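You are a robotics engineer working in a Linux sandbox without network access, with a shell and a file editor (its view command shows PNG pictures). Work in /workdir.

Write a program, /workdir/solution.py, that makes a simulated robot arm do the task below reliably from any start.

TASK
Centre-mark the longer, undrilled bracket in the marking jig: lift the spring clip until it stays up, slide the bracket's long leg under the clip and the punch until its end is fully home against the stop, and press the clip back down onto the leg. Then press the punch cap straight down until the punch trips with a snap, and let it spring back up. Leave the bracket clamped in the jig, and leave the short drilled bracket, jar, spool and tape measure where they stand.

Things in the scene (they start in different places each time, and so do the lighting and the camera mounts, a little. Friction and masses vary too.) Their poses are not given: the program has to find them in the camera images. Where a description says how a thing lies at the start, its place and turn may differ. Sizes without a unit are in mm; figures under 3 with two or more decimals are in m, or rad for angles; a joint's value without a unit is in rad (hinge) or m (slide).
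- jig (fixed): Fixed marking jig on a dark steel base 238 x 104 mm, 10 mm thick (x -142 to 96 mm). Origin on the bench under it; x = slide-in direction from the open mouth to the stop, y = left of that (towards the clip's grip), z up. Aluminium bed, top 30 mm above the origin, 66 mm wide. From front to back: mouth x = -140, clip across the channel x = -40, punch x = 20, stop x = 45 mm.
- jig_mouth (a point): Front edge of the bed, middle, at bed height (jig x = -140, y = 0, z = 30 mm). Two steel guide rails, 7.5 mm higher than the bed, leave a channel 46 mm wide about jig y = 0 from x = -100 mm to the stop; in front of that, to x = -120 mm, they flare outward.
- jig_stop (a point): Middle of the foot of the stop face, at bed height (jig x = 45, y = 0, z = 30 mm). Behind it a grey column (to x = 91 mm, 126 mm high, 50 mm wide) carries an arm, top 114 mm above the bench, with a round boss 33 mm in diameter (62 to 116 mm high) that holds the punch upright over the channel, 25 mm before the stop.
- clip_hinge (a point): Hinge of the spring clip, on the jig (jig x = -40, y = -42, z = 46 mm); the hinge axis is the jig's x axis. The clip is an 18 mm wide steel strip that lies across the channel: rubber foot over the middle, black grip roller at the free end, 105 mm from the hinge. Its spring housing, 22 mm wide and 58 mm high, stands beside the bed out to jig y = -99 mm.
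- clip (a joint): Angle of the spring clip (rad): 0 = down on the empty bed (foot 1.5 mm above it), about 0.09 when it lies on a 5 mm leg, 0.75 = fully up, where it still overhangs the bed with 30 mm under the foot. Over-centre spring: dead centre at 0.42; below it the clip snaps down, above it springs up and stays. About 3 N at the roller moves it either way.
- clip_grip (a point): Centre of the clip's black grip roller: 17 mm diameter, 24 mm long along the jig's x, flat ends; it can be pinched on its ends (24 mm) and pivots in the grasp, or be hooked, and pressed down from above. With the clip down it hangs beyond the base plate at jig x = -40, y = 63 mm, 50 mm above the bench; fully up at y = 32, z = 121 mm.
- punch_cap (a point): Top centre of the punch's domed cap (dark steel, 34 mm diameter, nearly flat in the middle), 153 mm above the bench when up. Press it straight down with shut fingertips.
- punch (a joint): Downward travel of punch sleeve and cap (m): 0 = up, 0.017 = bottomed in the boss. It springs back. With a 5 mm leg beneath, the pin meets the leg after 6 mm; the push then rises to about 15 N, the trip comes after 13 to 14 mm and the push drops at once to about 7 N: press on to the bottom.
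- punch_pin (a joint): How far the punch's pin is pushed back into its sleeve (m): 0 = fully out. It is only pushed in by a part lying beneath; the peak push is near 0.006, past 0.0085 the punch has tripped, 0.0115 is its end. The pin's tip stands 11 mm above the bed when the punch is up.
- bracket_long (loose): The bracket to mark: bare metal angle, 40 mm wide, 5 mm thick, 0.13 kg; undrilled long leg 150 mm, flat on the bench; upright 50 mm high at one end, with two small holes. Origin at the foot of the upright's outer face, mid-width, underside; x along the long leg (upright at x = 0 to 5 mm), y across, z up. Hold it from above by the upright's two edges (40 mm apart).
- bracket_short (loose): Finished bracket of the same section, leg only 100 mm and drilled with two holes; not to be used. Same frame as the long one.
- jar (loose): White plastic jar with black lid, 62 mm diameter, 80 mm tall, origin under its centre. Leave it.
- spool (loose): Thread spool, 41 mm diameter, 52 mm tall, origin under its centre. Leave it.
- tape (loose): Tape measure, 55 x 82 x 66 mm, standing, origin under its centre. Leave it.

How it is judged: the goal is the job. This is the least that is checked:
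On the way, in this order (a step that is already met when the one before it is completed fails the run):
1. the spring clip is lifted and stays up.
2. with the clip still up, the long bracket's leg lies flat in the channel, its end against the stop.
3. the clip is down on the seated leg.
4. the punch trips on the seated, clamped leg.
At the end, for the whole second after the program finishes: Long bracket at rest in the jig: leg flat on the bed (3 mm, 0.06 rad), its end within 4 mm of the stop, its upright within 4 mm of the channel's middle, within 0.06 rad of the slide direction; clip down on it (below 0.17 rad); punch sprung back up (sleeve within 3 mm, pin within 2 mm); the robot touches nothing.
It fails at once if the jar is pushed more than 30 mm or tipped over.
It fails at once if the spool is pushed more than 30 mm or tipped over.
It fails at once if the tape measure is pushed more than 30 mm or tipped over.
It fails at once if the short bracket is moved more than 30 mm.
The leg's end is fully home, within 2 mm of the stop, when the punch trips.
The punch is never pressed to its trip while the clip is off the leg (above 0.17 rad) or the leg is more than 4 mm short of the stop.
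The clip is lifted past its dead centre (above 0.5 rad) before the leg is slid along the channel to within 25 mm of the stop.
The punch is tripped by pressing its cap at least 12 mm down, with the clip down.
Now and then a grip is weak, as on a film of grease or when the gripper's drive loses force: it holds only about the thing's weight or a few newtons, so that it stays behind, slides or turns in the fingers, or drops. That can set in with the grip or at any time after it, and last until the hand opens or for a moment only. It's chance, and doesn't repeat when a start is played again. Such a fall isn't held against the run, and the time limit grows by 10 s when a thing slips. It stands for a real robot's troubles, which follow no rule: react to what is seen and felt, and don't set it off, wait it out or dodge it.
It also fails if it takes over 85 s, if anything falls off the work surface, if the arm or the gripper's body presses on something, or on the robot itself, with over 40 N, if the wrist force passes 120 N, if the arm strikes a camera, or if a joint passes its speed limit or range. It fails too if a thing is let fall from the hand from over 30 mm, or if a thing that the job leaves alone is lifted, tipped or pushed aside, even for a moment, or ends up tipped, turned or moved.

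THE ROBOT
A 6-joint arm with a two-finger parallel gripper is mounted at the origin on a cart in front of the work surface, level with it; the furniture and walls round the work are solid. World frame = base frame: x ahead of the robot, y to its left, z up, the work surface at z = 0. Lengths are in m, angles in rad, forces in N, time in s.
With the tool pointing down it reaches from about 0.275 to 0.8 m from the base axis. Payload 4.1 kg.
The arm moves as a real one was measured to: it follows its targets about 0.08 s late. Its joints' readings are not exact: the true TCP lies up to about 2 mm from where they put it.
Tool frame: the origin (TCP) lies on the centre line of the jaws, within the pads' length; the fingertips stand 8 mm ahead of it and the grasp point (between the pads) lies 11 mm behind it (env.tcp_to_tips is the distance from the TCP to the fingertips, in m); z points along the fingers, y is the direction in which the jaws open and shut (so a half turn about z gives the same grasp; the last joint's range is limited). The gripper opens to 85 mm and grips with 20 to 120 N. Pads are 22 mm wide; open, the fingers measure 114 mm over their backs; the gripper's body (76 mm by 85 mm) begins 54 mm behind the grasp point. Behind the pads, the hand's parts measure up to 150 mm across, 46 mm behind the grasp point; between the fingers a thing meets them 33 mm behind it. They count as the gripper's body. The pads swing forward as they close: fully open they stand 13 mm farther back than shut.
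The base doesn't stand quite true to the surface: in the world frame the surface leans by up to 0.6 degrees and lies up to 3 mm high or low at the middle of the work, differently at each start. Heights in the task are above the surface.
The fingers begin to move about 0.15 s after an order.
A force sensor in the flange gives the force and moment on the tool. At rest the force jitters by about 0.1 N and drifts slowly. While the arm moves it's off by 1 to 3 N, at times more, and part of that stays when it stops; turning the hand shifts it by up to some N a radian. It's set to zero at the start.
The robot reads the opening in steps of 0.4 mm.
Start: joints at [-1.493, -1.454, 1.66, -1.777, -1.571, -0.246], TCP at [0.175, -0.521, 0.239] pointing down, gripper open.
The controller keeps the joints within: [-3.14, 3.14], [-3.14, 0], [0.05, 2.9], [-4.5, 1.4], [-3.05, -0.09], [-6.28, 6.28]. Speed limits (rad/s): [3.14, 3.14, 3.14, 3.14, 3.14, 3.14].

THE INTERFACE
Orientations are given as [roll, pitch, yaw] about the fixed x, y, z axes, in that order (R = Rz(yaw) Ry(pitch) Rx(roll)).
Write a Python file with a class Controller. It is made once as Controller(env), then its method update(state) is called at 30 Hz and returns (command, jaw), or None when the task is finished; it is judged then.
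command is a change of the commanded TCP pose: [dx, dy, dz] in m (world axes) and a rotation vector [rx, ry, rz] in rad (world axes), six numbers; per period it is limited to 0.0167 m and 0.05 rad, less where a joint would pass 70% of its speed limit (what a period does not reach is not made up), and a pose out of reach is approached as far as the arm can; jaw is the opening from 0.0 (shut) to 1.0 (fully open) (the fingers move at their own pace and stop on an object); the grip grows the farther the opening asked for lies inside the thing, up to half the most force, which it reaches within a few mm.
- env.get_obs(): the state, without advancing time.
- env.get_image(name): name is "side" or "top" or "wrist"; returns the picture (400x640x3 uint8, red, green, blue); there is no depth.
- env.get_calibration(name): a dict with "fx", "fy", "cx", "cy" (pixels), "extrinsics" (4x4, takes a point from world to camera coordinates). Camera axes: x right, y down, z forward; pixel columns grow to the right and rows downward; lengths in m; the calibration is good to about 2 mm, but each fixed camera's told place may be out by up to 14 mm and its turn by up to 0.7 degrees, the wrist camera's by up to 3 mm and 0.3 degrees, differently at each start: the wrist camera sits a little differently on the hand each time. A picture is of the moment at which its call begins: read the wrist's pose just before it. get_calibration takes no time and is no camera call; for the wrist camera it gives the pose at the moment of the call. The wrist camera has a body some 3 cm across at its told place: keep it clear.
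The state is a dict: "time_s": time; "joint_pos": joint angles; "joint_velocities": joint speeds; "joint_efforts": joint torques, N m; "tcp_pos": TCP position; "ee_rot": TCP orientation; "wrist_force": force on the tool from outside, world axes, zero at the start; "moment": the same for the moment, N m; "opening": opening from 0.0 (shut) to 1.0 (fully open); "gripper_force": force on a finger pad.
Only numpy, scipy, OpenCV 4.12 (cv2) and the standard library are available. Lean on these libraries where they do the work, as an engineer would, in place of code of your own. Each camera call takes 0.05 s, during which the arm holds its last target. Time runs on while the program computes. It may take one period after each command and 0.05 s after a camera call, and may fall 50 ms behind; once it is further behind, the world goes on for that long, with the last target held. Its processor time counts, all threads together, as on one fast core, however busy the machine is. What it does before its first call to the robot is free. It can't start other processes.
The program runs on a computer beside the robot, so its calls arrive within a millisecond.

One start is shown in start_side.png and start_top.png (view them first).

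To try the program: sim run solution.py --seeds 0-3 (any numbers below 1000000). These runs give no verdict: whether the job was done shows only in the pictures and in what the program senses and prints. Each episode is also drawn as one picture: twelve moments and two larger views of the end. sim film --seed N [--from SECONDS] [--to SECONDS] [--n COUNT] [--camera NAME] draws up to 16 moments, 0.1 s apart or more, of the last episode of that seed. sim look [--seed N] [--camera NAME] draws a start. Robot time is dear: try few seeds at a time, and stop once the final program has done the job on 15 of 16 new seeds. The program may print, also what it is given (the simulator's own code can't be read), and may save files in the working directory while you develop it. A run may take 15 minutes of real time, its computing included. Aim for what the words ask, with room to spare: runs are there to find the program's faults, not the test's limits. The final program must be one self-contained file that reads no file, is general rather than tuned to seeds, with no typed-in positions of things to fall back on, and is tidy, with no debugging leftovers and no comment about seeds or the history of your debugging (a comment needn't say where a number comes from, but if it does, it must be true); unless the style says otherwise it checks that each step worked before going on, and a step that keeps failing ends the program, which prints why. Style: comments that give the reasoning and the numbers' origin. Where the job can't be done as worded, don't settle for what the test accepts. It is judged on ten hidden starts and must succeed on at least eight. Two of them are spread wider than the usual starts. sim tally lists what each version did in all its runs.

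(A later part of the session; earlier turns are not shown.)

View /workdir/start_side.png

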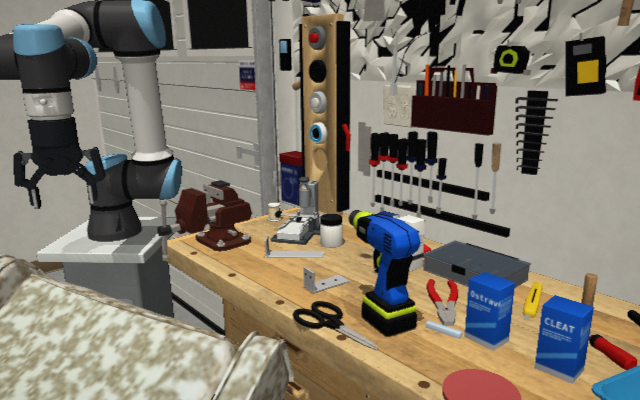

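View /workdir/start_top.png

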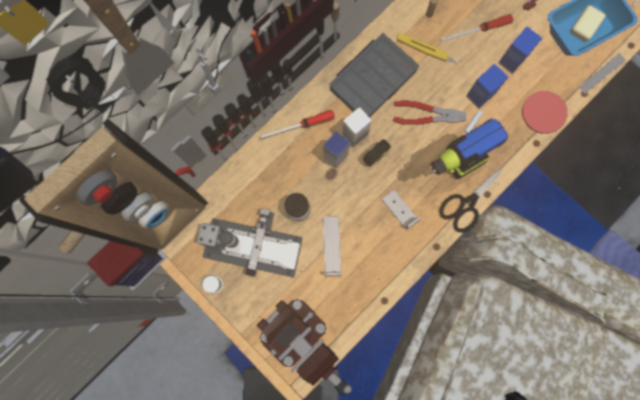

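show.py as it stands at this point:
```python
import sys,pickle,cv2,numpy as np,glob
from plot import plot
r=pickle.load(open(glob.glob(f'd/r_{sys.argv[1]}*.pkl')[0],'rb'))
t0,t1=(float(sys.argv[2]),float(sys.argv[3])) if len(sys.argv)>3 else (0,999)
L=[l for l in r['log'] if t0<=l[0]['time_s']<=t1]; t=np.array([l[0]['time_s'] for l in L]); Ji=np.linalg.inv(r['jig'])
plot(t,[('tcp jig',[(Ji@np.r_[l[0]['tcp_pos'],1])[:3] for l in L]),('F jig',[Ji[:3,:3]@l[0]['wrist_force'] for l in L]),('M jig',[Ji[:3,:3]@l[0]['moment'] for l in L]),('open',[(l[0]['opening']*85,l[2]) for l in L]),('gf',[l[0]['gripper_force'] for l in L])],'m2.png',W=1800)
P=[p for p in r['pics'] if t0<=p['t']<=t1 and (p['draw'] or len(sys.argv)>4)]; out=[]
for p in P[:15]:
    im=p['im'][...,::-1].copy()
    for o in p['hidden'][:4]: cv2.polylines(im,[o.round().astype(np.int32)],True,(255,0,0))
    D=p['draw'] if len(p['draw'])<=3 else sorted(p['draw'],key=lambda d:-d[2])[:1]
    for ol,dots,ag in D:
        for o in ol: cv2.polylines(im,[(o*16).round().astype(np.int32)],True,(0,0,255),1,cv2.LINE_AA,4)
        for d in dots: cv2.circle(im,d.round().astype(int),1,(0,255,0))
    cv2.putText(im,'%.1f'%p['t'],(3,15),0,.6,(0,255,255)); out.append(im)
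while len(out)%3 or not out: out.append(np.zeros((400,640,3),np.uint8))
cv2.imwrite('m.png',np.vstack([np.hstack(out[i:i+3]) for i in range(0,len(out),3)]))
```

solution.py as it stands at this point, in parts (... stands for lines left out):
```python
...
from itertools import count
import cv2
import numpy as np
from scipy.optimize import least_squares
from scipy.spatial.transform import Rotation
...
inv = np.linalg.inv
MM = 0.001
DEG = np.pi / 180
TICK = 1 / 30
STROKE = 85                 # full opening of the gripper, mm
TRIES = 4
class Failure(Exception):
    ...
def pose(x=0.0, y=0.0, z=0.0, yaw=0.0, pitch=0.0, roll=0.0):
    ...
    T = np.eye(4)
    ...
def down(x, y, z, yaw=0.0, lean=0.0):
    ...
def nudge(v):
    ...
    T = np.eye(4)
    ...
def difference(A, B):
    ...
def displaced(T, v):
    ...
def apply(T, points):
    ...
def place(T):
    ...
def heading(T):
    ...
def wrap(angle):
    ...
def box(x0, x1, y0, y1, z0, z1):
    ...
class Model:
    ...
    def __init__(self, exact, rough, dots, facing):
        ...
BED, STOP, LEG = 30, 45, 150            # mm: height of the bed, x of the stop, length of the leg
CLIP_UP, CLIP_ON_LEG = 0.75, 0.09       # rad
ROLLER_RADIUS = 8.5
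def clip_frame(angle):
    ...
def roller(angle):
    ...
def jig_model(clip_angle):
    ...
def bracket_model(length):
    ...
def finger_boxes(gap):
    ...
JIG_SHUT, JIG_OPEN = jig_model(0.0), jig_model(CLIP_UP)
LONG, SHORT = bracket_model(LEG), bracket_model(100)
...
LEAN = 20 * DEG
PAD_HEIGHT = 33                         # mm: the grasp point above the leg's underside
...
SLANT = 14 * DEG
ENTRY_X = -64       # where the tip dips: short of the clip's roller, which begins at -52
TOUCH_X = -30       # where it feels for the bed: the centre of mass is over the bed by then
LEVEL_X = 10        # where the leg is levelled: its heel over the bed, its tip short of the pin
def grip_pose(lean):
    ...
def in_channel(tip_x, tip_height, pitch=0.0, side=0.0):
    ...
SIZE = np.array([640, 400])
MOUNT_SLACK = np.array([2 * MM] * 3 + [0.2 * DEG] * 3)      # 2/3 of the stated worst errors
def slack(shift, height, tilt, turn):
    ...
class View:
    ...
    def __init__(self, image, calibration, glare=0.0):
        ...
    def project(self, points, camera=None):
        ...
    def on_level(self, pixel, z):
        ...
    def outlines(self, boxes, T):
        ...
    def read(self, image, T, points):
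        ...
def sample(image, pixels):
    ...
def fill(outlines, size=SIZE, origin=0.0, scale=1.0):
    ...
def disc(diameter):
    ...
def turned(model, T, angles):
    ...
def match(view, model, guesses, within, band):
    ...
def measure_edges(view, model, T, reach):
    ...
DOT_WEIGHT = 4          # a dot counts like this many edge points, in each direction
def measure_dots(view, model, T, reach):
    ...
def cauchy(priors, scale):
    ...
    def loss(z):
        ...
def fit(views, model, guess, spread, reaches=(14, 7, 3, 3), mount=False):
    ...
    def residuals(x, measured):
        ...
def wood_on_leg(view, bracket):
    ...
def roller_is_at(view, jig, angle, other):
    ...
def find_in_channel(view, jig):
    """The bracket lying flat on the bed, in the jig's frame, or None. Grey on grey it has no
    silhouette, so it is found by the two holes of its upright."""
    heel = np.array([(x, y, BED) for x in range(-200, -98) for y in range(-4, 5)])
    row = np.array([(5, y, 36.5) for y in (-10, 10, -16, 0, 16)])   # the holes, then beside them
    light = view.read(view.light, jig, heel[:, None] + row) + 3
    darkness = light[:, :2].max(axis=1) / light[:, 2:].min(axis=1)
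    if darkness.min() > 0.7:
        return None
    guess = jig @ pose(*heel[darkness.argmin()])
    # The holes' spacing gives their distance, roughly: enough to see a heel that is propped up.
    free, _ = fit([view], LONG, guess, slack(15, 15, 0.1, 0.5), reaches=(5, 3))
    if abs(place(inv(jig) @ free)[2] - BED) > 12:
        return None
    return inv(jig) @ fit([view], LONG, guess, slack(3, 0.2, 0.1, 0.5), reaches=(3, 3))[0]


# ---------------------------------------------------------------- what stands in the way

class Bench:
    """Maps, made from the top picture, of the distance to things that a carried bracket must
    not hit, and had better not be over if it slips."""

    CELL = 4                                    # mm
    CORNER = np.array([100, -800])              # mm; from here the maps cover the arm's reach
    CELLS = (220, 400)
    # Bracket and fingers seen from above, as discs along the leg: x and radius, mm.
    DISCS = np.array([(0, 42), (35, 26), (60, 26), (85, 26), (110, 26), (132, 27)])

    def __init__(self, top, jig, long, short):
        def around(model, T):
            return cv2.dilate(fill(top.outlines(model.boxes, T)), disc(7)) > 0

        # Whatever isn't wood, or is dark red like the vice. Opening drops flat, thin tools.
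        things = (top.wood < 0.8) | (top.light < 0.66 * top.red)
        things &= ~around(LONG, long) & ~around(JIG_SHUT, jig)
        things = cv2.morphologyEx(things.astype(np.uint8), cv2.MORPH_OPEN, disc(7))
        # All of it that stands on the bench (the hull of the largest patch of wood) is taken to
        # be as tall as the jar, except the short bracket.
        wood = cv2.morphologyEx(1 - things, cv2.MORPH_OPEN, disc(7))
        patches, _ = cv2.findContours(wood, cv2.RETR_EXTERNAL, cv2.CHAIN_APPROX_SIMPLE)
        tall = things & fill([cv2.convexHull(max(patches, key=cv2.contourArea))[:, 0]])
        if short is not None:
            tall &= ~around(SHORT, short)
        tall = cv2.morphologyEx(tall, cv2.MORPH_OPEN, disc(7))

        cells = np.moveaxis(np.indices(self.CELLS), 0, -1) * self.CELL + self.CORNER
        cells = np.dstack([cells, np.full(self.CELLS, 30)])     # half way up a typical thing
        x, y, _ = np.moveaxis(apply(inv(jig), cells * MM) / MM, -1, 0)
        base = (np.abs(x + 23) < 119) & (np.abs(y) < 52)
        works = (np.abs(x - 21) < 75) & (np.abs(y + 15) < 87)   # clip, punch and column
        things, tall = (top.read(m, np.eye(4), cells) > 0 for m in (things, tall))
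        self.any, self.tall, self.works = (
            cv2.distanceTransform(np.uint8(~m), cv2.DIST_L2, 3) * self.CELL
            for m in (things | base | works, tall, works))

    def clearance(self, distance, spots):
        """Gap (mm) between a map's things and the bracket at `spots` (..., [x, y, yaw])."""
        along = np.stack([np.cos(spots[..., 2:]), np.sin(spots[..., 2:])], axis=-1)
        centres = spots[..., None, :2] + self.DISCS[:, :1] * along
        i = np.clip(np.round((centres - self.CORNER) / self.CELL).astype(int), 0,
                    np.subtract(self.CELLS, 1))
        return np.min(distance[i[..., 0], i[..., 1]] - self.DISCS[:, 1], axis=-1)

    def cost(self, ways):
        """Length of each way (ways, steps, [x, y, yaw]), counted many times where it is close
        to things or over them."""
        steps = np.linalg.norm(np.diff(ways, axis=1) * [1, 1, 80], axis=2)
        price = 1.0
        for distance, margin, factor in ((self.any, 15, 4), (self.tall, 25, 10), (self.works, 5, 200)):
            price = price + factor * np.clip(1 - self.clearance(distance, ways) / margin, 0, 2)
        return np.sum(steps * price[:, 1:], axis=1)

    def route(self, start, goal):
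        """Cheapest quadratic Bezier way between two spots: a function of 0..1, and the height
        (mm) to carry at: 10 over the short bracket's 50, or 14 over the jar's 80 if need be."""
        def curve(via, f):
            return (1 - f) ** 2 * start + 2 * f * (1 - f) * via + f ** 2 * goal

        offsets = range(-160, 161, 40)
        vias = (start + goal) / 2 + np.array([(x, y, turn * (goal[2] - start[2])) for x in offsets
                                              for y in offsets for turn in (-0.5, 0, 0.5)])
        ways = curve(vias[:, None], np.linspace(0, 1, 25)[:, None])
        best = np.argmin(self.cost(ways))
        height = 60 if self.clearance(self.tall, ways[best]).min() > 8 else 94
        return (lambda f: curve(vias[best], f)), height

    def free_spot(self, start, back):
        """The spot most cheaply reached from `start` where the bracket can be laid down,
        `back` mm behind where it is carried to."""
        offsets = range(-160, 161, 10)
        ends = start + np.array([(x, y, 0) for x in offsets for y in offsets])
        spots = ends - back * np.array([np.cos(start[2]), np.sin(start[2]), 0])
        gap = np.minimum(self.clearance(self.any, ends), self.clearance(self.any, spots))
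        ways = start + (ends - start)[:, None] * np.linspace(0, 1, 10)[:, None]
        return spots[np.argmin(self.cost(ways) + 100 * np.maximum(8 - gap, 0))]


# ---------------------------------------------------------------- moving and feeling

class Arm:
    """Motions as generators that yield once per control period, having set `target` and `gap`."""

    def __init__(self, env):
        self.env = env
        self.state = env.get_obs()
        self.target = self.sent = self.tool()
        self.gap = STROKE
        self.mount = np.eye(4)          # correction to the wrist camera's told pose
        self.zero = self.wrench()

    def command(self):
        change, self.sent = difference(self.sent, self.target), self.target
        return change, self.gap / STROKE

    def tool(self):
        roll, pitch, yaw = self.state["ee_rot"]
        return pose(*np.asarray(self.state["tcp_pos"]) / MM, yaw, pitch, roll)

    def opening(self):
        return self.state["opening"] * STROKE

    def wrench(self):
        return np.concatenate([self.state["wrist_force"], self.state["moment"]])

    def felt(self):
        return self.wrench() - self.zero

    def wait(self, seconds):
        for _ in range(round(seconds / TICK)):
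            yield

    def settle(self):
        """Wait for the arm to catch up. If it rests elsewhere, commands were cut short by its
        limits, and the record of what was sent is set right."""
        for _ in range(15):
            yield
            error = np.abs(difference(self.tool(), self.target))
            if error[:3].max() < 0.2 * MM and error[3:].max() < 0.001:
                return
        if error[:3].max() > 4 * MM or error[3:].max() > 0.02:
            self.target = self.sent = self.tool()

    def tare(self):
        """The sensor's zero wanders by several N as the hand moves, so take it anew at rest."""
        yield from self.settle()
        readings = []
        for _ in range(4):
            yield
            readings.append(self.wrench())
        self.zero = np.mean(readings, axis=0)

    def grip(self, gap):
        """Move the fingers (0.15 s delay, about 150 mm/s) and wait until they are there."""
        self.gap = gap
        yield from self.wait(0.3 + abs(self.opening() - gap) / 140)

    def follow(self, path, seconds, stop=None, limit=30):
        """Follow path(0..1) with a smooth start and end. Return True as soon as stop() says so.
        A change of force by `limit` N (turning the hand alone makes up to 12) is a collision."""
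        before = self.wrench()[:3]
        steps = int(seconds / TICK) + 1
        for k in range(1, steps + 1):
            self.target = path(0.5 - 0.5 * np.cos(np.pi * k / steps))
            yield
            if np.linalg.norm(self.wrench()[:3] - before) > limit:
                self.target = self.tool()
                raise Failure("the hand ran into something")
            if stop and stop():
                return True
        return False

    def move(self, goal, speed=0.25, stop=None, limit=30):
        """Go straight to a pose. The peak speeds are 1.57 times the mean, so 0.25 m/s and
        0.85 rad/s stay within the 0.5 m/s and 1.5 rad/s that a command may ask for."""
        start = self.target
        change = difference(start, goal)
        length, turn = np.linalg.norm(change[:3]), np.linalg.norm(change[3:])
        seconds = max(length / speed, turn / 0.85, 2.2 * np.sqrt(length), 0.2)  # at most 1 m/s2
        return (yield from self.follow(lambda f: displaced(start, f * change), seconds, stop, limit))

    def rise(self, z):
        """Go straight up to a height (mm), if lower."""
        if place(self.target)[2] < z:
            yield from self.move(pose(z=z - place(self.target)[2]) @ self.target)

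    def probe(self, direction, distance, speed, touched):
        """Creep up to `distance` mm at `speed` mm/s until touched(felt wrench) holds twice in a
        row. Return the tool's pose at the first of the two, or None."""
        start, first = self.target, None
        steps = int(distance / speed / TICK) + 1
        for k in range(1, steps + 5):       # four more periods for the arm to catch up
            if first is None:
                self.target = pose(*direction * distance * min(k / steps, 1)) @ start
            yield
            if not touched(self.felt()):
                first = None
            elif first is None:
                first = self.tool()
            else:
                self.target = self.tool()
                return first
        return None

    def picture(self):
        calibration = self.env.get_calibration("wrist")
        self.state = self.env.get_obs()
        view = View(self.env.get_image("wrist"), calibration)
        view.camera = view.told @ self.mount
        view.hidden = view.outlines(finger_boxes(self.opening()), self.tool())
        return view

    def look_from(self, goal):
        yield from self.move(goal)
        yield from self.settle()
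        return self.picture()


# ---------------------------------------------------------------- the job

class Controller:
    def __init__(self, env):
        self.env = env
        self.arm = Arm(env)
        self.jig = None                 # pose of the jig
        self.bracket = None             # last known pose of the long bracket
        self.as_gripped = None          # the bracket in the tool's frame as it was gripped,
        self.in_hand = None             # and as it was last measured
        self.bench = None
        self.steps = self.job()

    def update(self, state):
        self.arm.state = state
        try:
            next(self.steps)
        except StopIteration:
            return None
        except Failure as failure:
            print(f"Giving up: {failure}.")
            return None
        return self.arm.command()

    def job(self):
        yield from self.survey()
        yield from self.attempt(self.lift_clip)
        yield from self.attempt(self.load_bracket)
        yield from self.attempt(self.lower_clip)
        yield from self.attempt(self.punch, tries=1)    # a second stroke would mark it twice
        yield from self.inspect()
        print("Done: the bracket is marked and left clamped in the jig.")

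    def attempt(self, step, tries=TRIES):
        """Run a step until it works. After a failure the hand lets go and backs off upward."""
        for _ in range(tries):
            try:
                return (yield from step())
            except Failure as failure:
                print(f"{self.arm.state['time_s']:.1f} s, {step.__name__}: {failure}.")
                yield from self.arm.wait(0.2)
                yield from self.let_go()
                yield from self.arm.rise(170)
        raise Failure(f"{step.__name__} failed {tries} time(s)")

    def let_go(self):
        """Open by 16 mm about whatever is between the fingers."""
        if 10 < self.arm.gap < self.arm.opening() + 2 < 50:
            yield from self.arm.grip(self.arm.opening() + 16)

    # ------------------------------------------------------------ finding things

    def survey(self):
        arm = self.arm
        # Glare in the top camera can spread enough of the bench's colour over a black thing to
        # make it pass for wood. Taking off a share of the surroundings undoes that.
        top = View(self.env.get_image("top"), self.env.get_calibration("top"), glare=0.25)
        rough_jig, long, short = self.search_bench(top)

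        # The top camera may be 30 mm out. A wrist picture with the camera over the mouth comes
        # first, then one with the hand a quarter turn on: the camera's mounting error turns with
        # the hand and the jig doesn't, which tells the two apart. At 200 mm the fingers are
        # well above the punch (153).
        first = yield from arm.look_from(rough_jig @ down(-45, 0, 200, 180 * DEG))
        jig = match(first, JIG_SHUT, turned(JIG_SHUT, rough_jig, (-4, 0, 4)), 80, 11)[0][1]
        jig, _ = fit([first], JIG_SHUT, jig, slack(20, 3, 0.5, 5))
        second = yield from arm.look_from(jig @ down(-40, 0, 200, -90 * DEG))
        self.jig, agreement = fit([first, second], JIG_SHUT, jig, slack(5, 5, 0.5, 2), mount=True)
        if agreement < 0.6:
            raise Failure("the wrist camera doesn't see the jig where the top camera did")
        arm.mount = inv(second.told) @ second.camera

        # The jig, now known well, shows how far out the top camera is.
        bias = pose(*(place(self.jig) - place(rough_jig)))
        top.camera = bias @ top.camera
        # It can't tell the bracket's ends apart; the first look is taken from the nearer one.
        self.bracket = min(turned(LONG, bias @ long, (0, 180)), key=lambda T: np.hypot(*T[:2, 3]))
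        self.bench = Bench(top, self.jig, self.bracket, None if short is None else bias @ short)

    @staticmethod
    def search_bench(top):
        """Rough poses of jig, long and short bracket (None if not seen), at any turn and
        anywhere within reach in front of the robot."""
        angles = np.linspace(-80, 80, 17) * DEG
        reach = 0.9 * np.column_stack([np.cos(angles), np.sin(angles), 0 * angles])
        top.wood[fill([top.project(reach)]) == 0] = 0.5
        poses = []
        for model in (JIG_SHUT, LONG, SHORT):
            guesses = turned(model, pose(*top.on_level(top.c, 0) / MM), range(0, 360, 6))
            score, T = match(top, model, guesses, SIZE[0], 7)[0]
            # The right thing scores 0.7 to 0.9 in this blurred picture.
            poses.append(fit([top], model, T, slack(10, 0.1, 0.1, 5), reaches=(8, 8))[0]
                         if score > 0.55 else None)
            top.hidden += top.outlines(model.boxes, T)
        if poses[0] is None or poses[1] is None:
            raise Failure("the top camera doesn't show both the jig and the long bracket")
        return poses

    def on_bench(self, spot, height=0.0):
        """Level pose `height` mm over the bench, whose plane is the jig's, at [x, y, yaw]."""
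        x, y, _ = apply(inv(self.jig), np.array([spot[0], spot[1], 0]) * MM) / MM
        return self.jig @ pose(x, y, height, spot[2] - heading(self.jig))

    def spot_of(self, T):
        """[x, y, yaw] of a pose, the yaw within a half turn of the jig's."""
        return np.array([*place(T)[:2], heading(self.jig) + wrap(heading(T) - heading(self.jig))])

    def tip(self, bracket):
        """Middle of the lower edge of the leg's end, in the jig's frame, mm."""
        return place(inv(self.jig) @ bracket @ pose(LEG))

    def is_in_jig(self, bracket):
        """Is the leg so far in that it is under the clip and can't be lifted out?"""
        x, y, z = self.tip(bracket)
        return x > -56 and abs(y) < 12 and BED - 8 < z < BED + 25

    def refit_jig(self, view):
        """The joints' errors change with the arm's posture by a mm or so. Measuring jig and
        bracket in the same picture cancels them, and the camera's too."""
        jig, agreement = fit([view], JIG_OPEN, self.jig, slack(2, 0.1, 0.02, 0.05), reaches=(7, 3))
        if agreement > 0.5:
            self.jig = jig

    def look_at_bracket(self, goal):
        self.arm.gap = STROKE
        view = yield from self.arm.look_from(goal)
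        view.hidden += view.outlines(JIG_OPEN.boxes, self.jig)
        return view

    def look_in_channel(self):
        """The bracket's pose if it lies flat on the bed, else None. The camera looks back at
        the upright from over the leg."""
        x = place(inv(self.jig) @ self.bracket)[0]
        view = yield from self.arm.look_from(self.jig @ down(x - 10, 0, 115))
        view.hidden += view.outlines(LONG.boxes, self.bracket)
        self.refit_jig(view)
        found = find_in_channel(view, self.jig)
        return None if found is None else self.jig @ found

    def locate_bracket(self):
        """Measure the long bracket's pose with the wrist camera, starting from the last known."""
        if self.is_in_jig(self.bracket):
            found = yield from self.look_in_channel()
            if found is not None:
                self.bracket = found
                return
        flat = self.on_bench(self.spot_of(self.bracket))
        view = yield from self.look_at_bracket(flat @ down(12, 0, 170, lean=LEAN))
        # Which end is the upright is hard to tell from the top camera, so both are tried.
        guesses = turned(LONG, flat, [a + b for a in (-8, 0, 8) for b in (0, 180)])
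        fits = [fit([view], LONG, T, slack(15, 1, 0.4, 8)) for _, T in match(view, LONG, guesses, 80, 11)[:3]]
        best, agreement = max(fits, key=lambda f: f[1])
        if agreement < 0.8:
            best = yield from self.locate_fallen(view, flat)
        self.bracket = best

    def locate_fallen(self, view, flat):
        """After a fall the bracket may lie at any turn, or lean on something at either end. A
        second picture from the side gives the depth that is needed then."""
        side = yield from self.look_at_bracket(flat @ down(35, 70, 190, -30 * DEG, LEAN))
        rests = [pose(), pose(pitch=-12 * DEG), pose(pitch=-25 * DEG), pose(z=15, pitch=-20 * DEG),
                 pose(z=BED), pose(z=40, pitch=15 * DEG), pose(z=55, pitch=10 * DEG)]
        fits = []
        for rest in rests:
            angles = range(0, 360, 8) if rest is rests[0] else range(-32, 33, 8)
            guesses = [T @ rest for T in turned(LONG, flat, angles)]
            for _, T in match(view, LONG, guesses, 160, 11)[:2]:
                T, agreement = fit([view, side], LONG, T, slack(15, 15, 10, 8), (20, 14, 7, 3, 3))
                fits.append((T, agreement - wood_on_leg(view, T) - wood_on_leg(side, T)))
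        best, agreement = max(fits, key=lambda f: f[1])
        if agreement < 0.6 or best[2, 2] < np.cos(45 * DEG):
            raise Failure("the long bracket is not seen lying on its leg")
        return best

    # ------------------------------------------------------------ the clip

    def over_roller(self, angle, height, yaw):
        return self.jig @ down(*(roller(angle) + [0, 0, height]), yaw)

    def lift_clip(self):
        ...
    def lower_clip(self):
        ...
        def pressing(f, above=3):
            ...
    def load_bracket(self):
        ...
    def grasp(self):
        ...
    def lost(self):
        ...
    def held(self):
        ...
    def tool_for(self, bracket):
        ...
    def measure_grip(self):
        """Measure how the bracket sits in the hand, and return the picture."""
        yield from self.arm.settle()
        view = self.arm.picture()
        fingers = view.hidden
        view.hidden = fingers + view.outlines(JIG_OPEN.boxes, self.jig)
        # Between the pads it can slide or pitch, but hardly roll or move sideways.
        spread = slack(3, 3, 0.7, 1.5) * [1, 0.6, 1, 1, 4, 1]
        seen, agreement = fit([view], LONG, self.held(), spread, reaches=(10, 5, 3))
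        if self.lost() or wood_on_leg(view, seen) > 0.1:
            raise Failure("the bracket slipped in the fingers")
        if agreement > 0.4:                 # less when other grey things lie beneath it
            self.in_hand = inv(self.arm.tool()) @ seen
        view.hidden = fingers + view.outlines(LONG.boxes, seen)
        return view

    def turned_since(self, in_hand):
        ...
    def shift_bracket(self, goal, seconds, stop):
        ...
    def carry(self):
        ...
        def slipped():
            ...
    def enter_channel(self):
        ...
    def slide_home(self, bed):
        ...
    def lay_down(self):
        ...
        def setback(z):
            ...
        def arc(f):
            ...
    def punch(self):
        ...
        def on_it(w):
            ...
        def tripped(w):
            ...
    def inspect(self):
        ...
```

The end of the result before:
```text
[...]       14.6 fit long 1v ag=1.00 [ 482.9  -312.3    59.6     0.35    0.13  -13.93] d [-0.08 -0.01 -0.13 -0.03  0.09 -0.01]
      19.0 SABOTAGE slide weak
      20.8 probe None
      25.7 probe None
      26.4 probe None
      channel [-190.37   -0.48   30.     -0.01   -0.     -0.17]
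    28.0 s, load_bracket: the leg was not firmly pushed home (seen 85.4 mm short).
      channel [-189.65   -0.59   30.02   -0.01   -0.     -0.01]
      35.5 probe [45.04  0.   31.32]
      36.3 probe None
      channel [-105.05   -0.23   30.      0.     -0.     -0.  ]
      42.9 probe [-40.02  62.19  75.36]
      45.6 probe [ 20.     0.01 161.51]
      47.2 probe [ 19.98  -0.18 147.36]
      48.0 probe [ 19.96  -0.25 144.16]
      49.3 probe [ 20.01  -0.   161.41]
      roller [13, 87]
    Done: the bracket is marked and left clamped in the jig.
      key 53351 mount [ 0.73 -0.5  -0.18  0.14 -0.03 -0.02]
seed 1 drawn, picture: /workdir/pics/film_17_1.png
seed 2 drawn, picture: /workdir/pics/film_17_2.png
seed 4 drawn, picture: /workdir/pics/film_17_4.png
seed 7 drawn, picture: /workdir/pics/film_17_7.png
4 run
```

```bash
cd /workdir; python3 show.py 12791 12 36; cp m.png m3.png; cp m2.png m4.png; python3 show.py 18226 18 31;  sim film --seed 2 --from 28.6 --to 33 --n 16 --camera wrist
```

View /workdir/m3.png

View /workdir/m4.png

View /workdir/m.png

```text
picture: /workdir/pics/part_1_2.png
```

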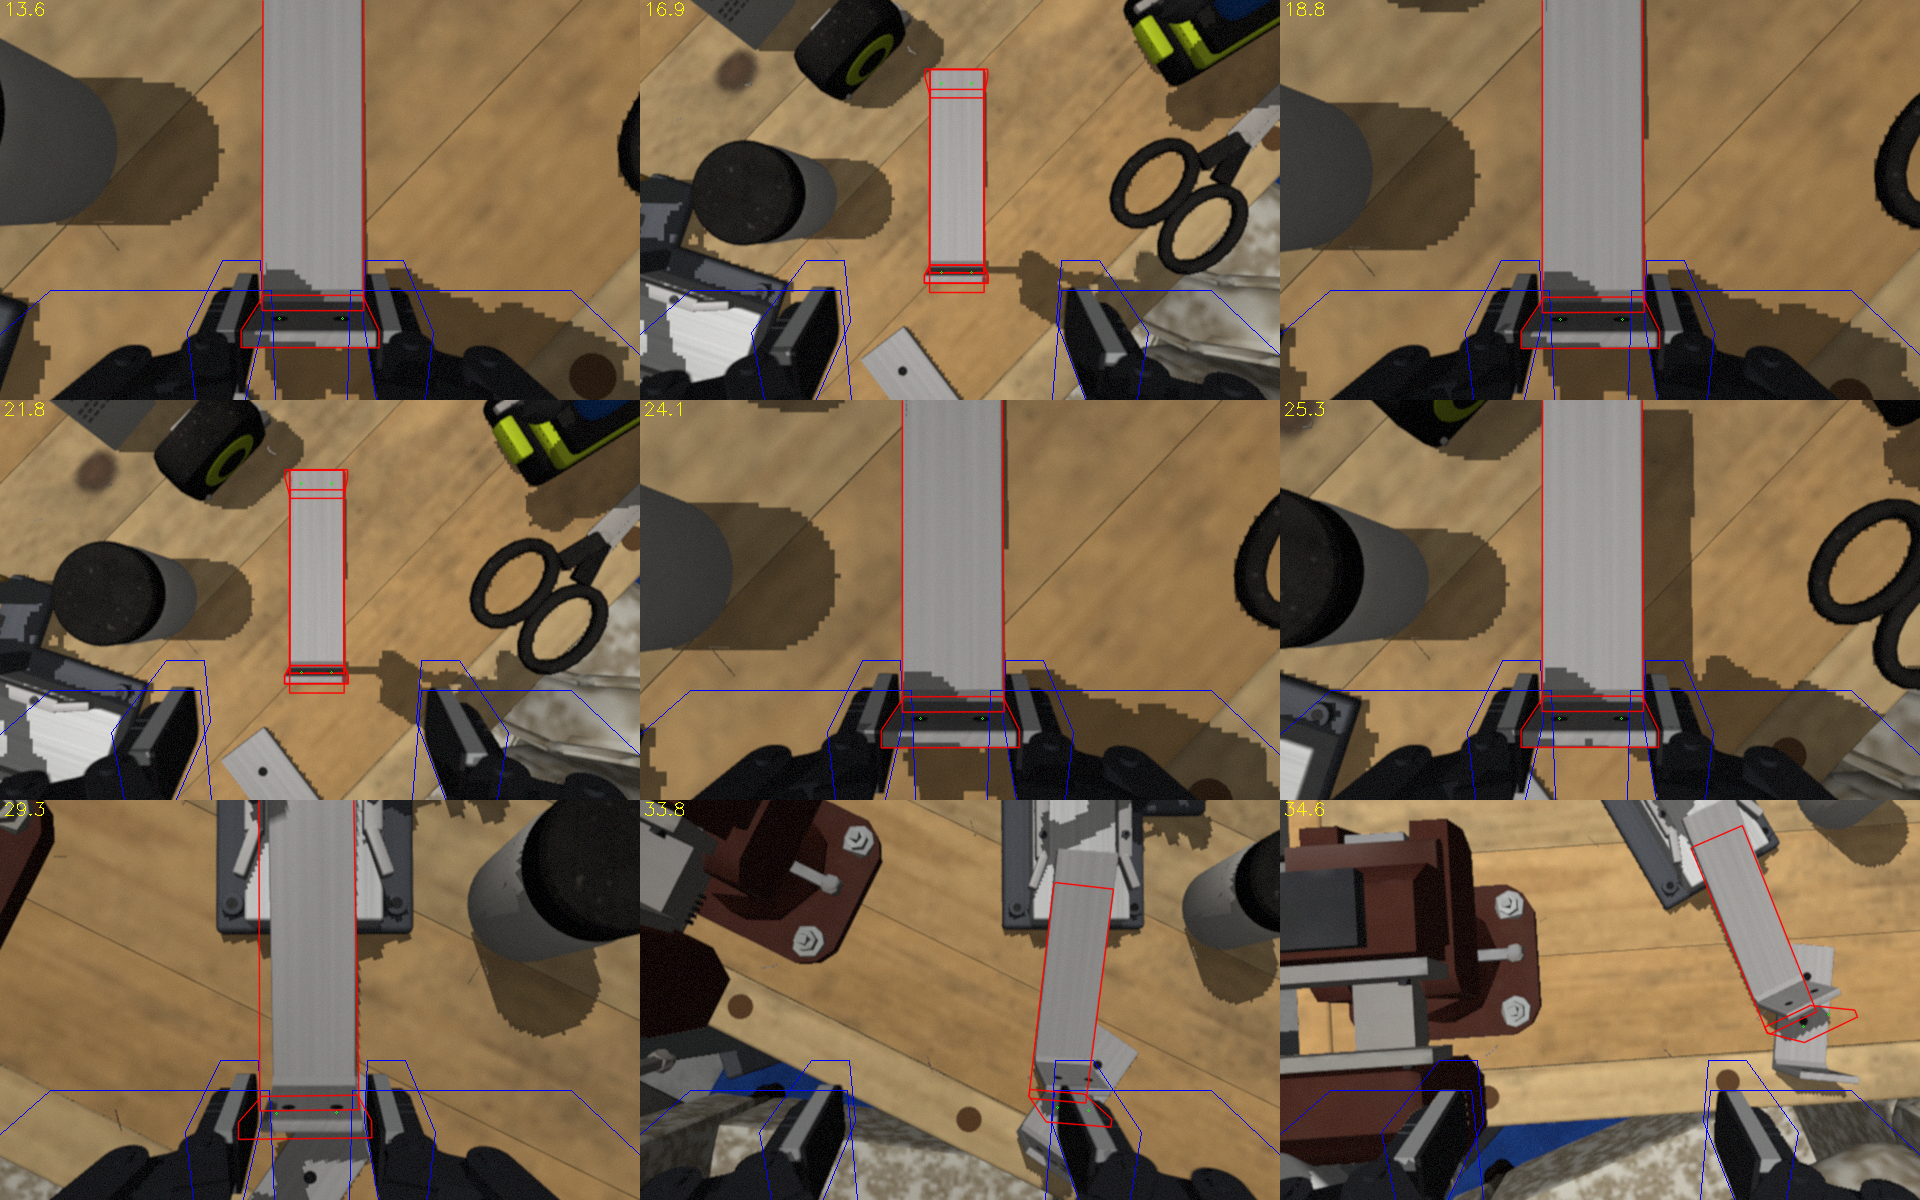

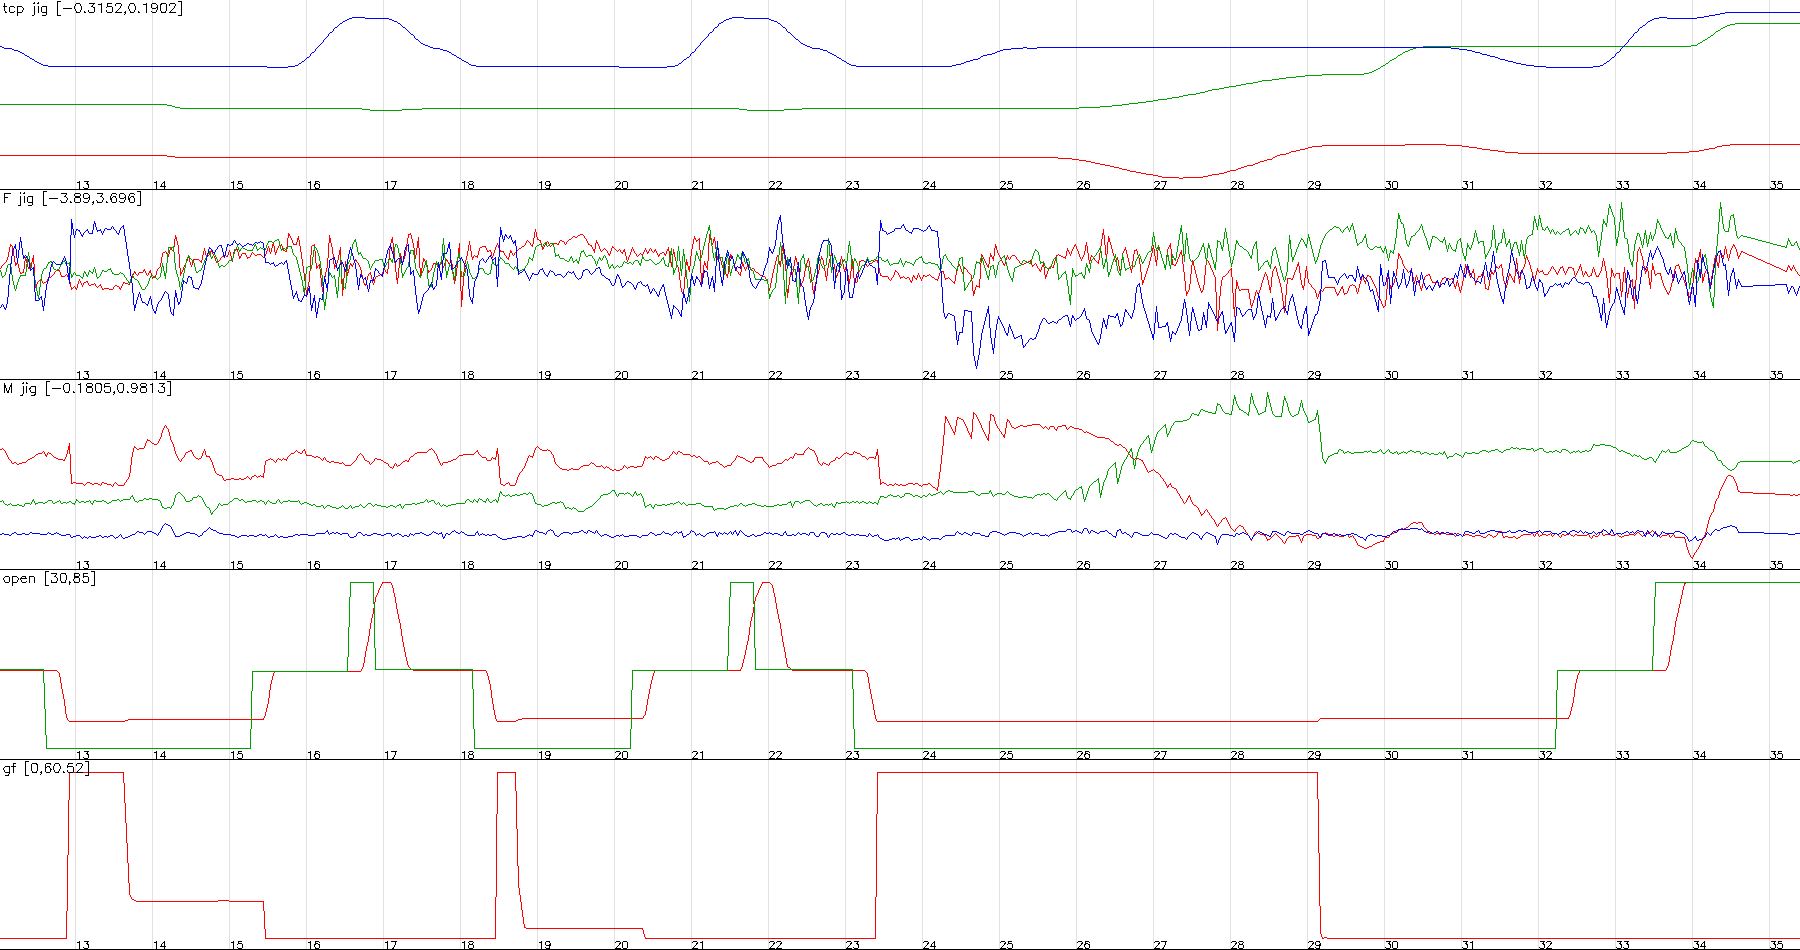

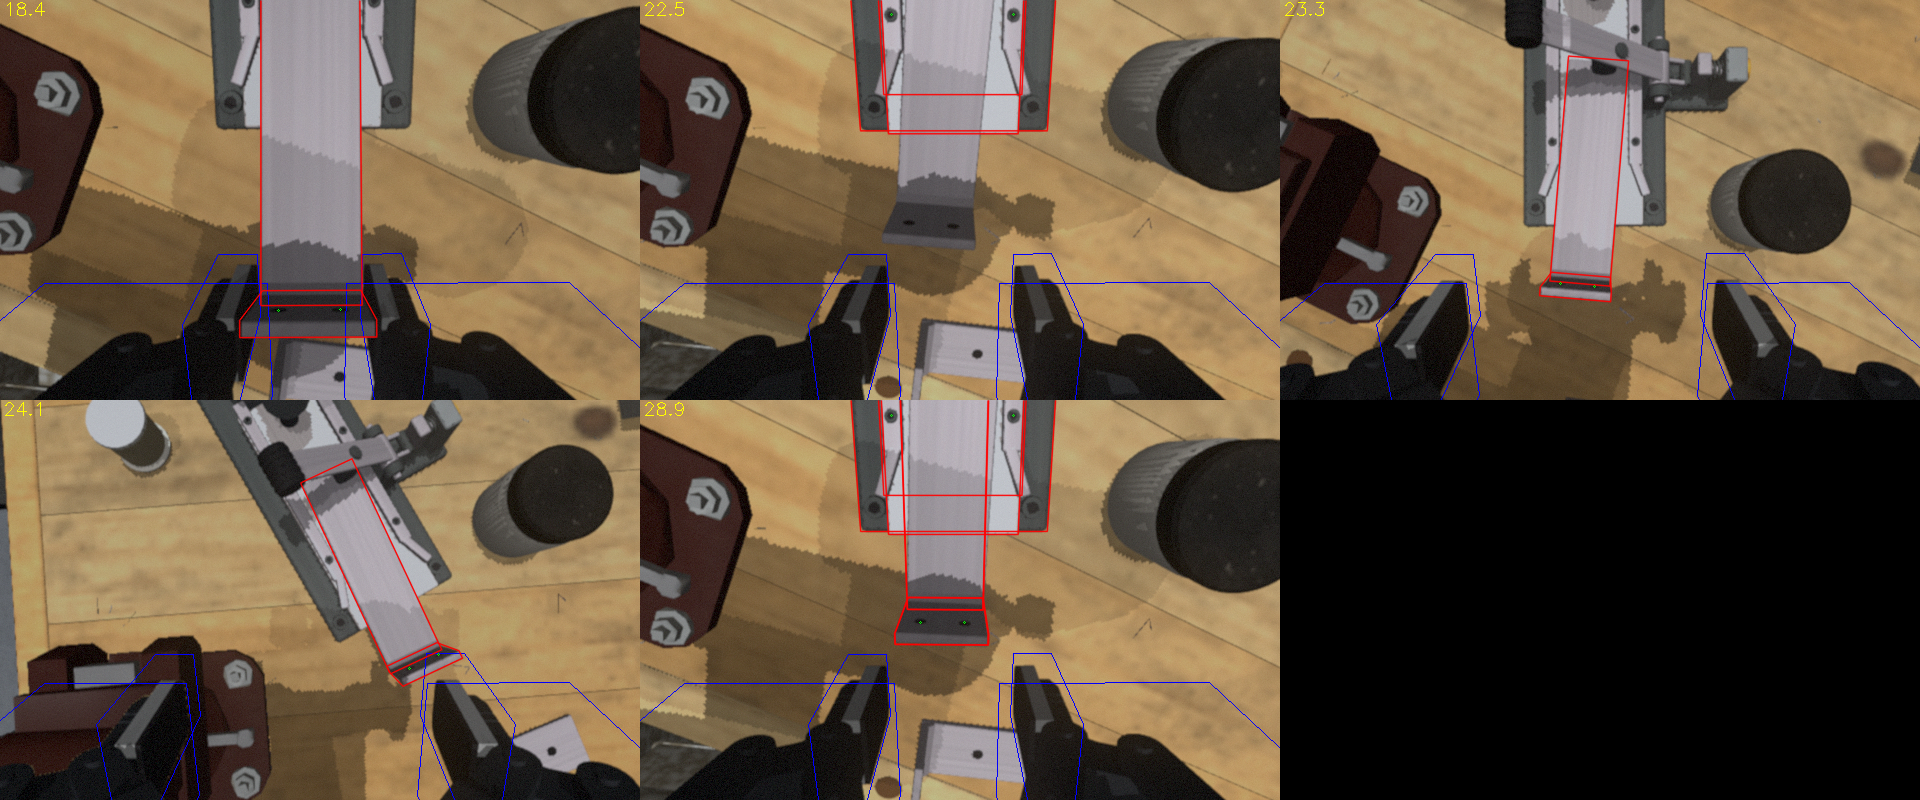

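```bash
cd /workdir; mkdir -p keep; cp d/r_18247.pkl d/r_12791.pkl d/r_18226.pkl keep/; python3 - <<'E'
s=open('solution.py').read()
def rep(a,b):
    global s
    assert s.count(a)==1,(s.count(a),a); s=s.replace(a,b)
a=s.index("    def locate_fallen("); b=s.index("    # ------------------------------------------------------------ the clip")
s=s[:a]+s[b:]
rep('''            best = yield from self.locate_fallen(view, flat)
''','''            # It fell askew, or leans on something. A look from the side adds the depth.
            side = yield from self.look_at_bracket(flat @ down(12, 70, 190, -30 * DEG, LEAN))
            best = find_fallen([view, side], flat)
''')
rep('''# ---------------------------------------------------------------- what stands in the way
''','''def find_fallen(views, near):
    """The pose of a bracket that has fallen close to the level pose `near`."""
    # The ways it can lie, as the heel's height and the pitch: flat on the bench, at any turn;
    # tip up on the jig's edge or the short bracket; flat on the bed; heel propped up.
    rests = [(0, 0, 180)] + [(2, pitch, 32) for pitch in (-5, -12, -19, -26)]
    rests += [(BED + 1, -1, 32), (52, 9, 32), (52, 20, 32)]
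    fits = []
    for z, pitch, turn in rests:
        guesses = [T @ pose(z=z, pitch=pitch * DEG)
                   for T in turned(LONG, near, range(-turn, turn + 1, 8))]
        for view in views:
            T = match(view, LONG, guesses, 160, 11)[0][1]
            T, agreement = fit(views, LONG, T, slack(15, 2, 2, 8), (20, 14, 7, 3))
            fits.append((agreement - sum(wood_on_leg(v, T) for v in views), T))
    agreement, best = max(fits, key=lambda f: f[0])
    if agreement < 0.6:
        raise Failure("the long bracket is not seen lying on its leg")
    return best


# ---------------------------------------------------------------- what stands in the way
''')
rep('''        view.hidden += view.outlines(JIG_OPEN.boxes, self.jig)
        return view
''','''        view.hidden += self.grey_things(view)
        return view

    def grey_things(self, view):
        """Outlines of jig and short bracket, against which the long one has no silhouette."""
        short = [] if self.short is None else view.outlines(SHORT.boxes, self.short)
        return view.outlines(JIG_OPEN.boxes, self.jig) + short
''')
rep("view.hidden = fingers + view.outlines(JIG_OPEN.boxes, self.jig)","view.hidden = fingers + self.grey_things(view)")
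rep('''        self.bench = Bench(top, self.jig, self.bracket, None if short is None else bias @ short)
''','''        self.short = None if short is None else bias @ short
        self.bench = Bench(top, self.jig, self.bracket, self.short)
''')
rep('''        self.bracket = None             # last''','''        self.short = None               # rough pose of the short bracket
        self.bracket = None             # last''')
rep("TRIES = 4","TRIES = 6")
open('solution.py','w').write(s)
E
cat > t4.py <<'E'
import solution as S,pickle,time
from solution import *
np.set_printoptions(precision=1,suppress=True)
def desc(T): return np.r_[T[:3,3]*1000,np.degrees(Rotation.from_matrix(T[:3,:3]).as_euler('xyz'))]
out=[]
for key,t0 in (('18247',19.5),('12791',33),('18226',23)):
    r=pickle.load(open(f'keep/r_{key}.pkl','rb')); J=r['jig']
    top=View(r['pics'][0]['im'],r['pics'][0]['cal'],.25); j,l,sh=Controller.search_bench(top); sh=pose(*(place(J)-place(j)))@sh
    P=[p for p in r['pics'] if p['t']>t0][:2]; V=[]
    for p in P:
        v=View(p['im'],p['cal']); v.camera=v.told@r['mount']; v.hidden=p['hidden']+v.outlines(SHORT.boxes,sh); V.append(v)
    tool=min(r['log'],key=lambda l:abs(l[0]['time_s']-P[0]['t']))[1]; near=tool@inv(down(12,0,170,lean=LEAN))
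    _f=fit
    def f(*a,**k):
        T,ag=_f(*a,**k); w=sum(wood_on_leg(v,T) for v in V)
        if ag-w>.5: print('   ',round(ag,2),round(w,2),desc(inv(J)@T))
        return T,ag
    S.fit=f; t=time.time()
    try: T=find_fallen(V,near)
    except Failure: T=near; print('fail')
    S.fit=_f; print(key,desc(inv(J)@T),time.time()-t)
    for v,p in zip(V,P):
        im=p['im'][...,::-1].copy()
        for o in v.outlines(LONG.boxes,T): cv2.polylines(im,[o.round().astype(int)],True,(0,0,255))
        for o in v.outlines(SHORT.boxes,sh): cv2.polylines(im,[o.round().astype(int)],True,(0,255,0))
        out.append(im)
cv2.imwrite('m.png',np.vstack([np.hstack(out[i:i+2]) for i in range(0,6,2)]))
E
python3 t4.py
```

View /workdir/m.png

```text
    0.68 0.0 [-139.4  -10.5    2.4    0.6   -2.8  163.3]
    0.83 0.0 [-264.1   26.8    2.8    1.2   -6.4  -16.3]
    0.97 0.0 [-261.3   25.9    3.6    0.9   -9.7  -16.1]
    0.97 0.0 [-261.3   25.9    3.5    0.9   -9.7  -16.1]
    0.97 0.0 [-259.9   25.5    1.5    1.   -12.6  -16. ]
    0.97 0.0 [-259.9   25.5    1.5    1.   -12.6  -16. ]
    0.97 0.0 [-259.1   25.2   -1.     1.   -15.   -15.9]
    0.97 0.0 [-259.1   25.2   -1.2    1.   -15.1  -15.9]
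    0.94 0.0 [-257.6   24.8   -4.4    0.9  -19.   -15.8]
    0.94 0.0 [-257.5   24.7   -4.5    0.9  -19.1  -15.8]
18247 [-261.3   25.9    3.6    0.9   -9.7  -16.1] 0.7011189460754395
fail
12791 [-248.1   84.9    0.1    0.     0.    -0.3] 0.6971414089202881
    1.0 0.0 [-179.2    9.8   31.3   -0.    -0.1   -5. ]
    0.66 0.0 [-185.7   10.8   49.5    1.4   20.    -5. ]
    0.7 0.0 [-186.    11.7   49.3    5.9   18.7   -6.1]
18226 [-179.2    9.8   31.3   -0.    -0.1   -5. ] 0.7218172550201416
```

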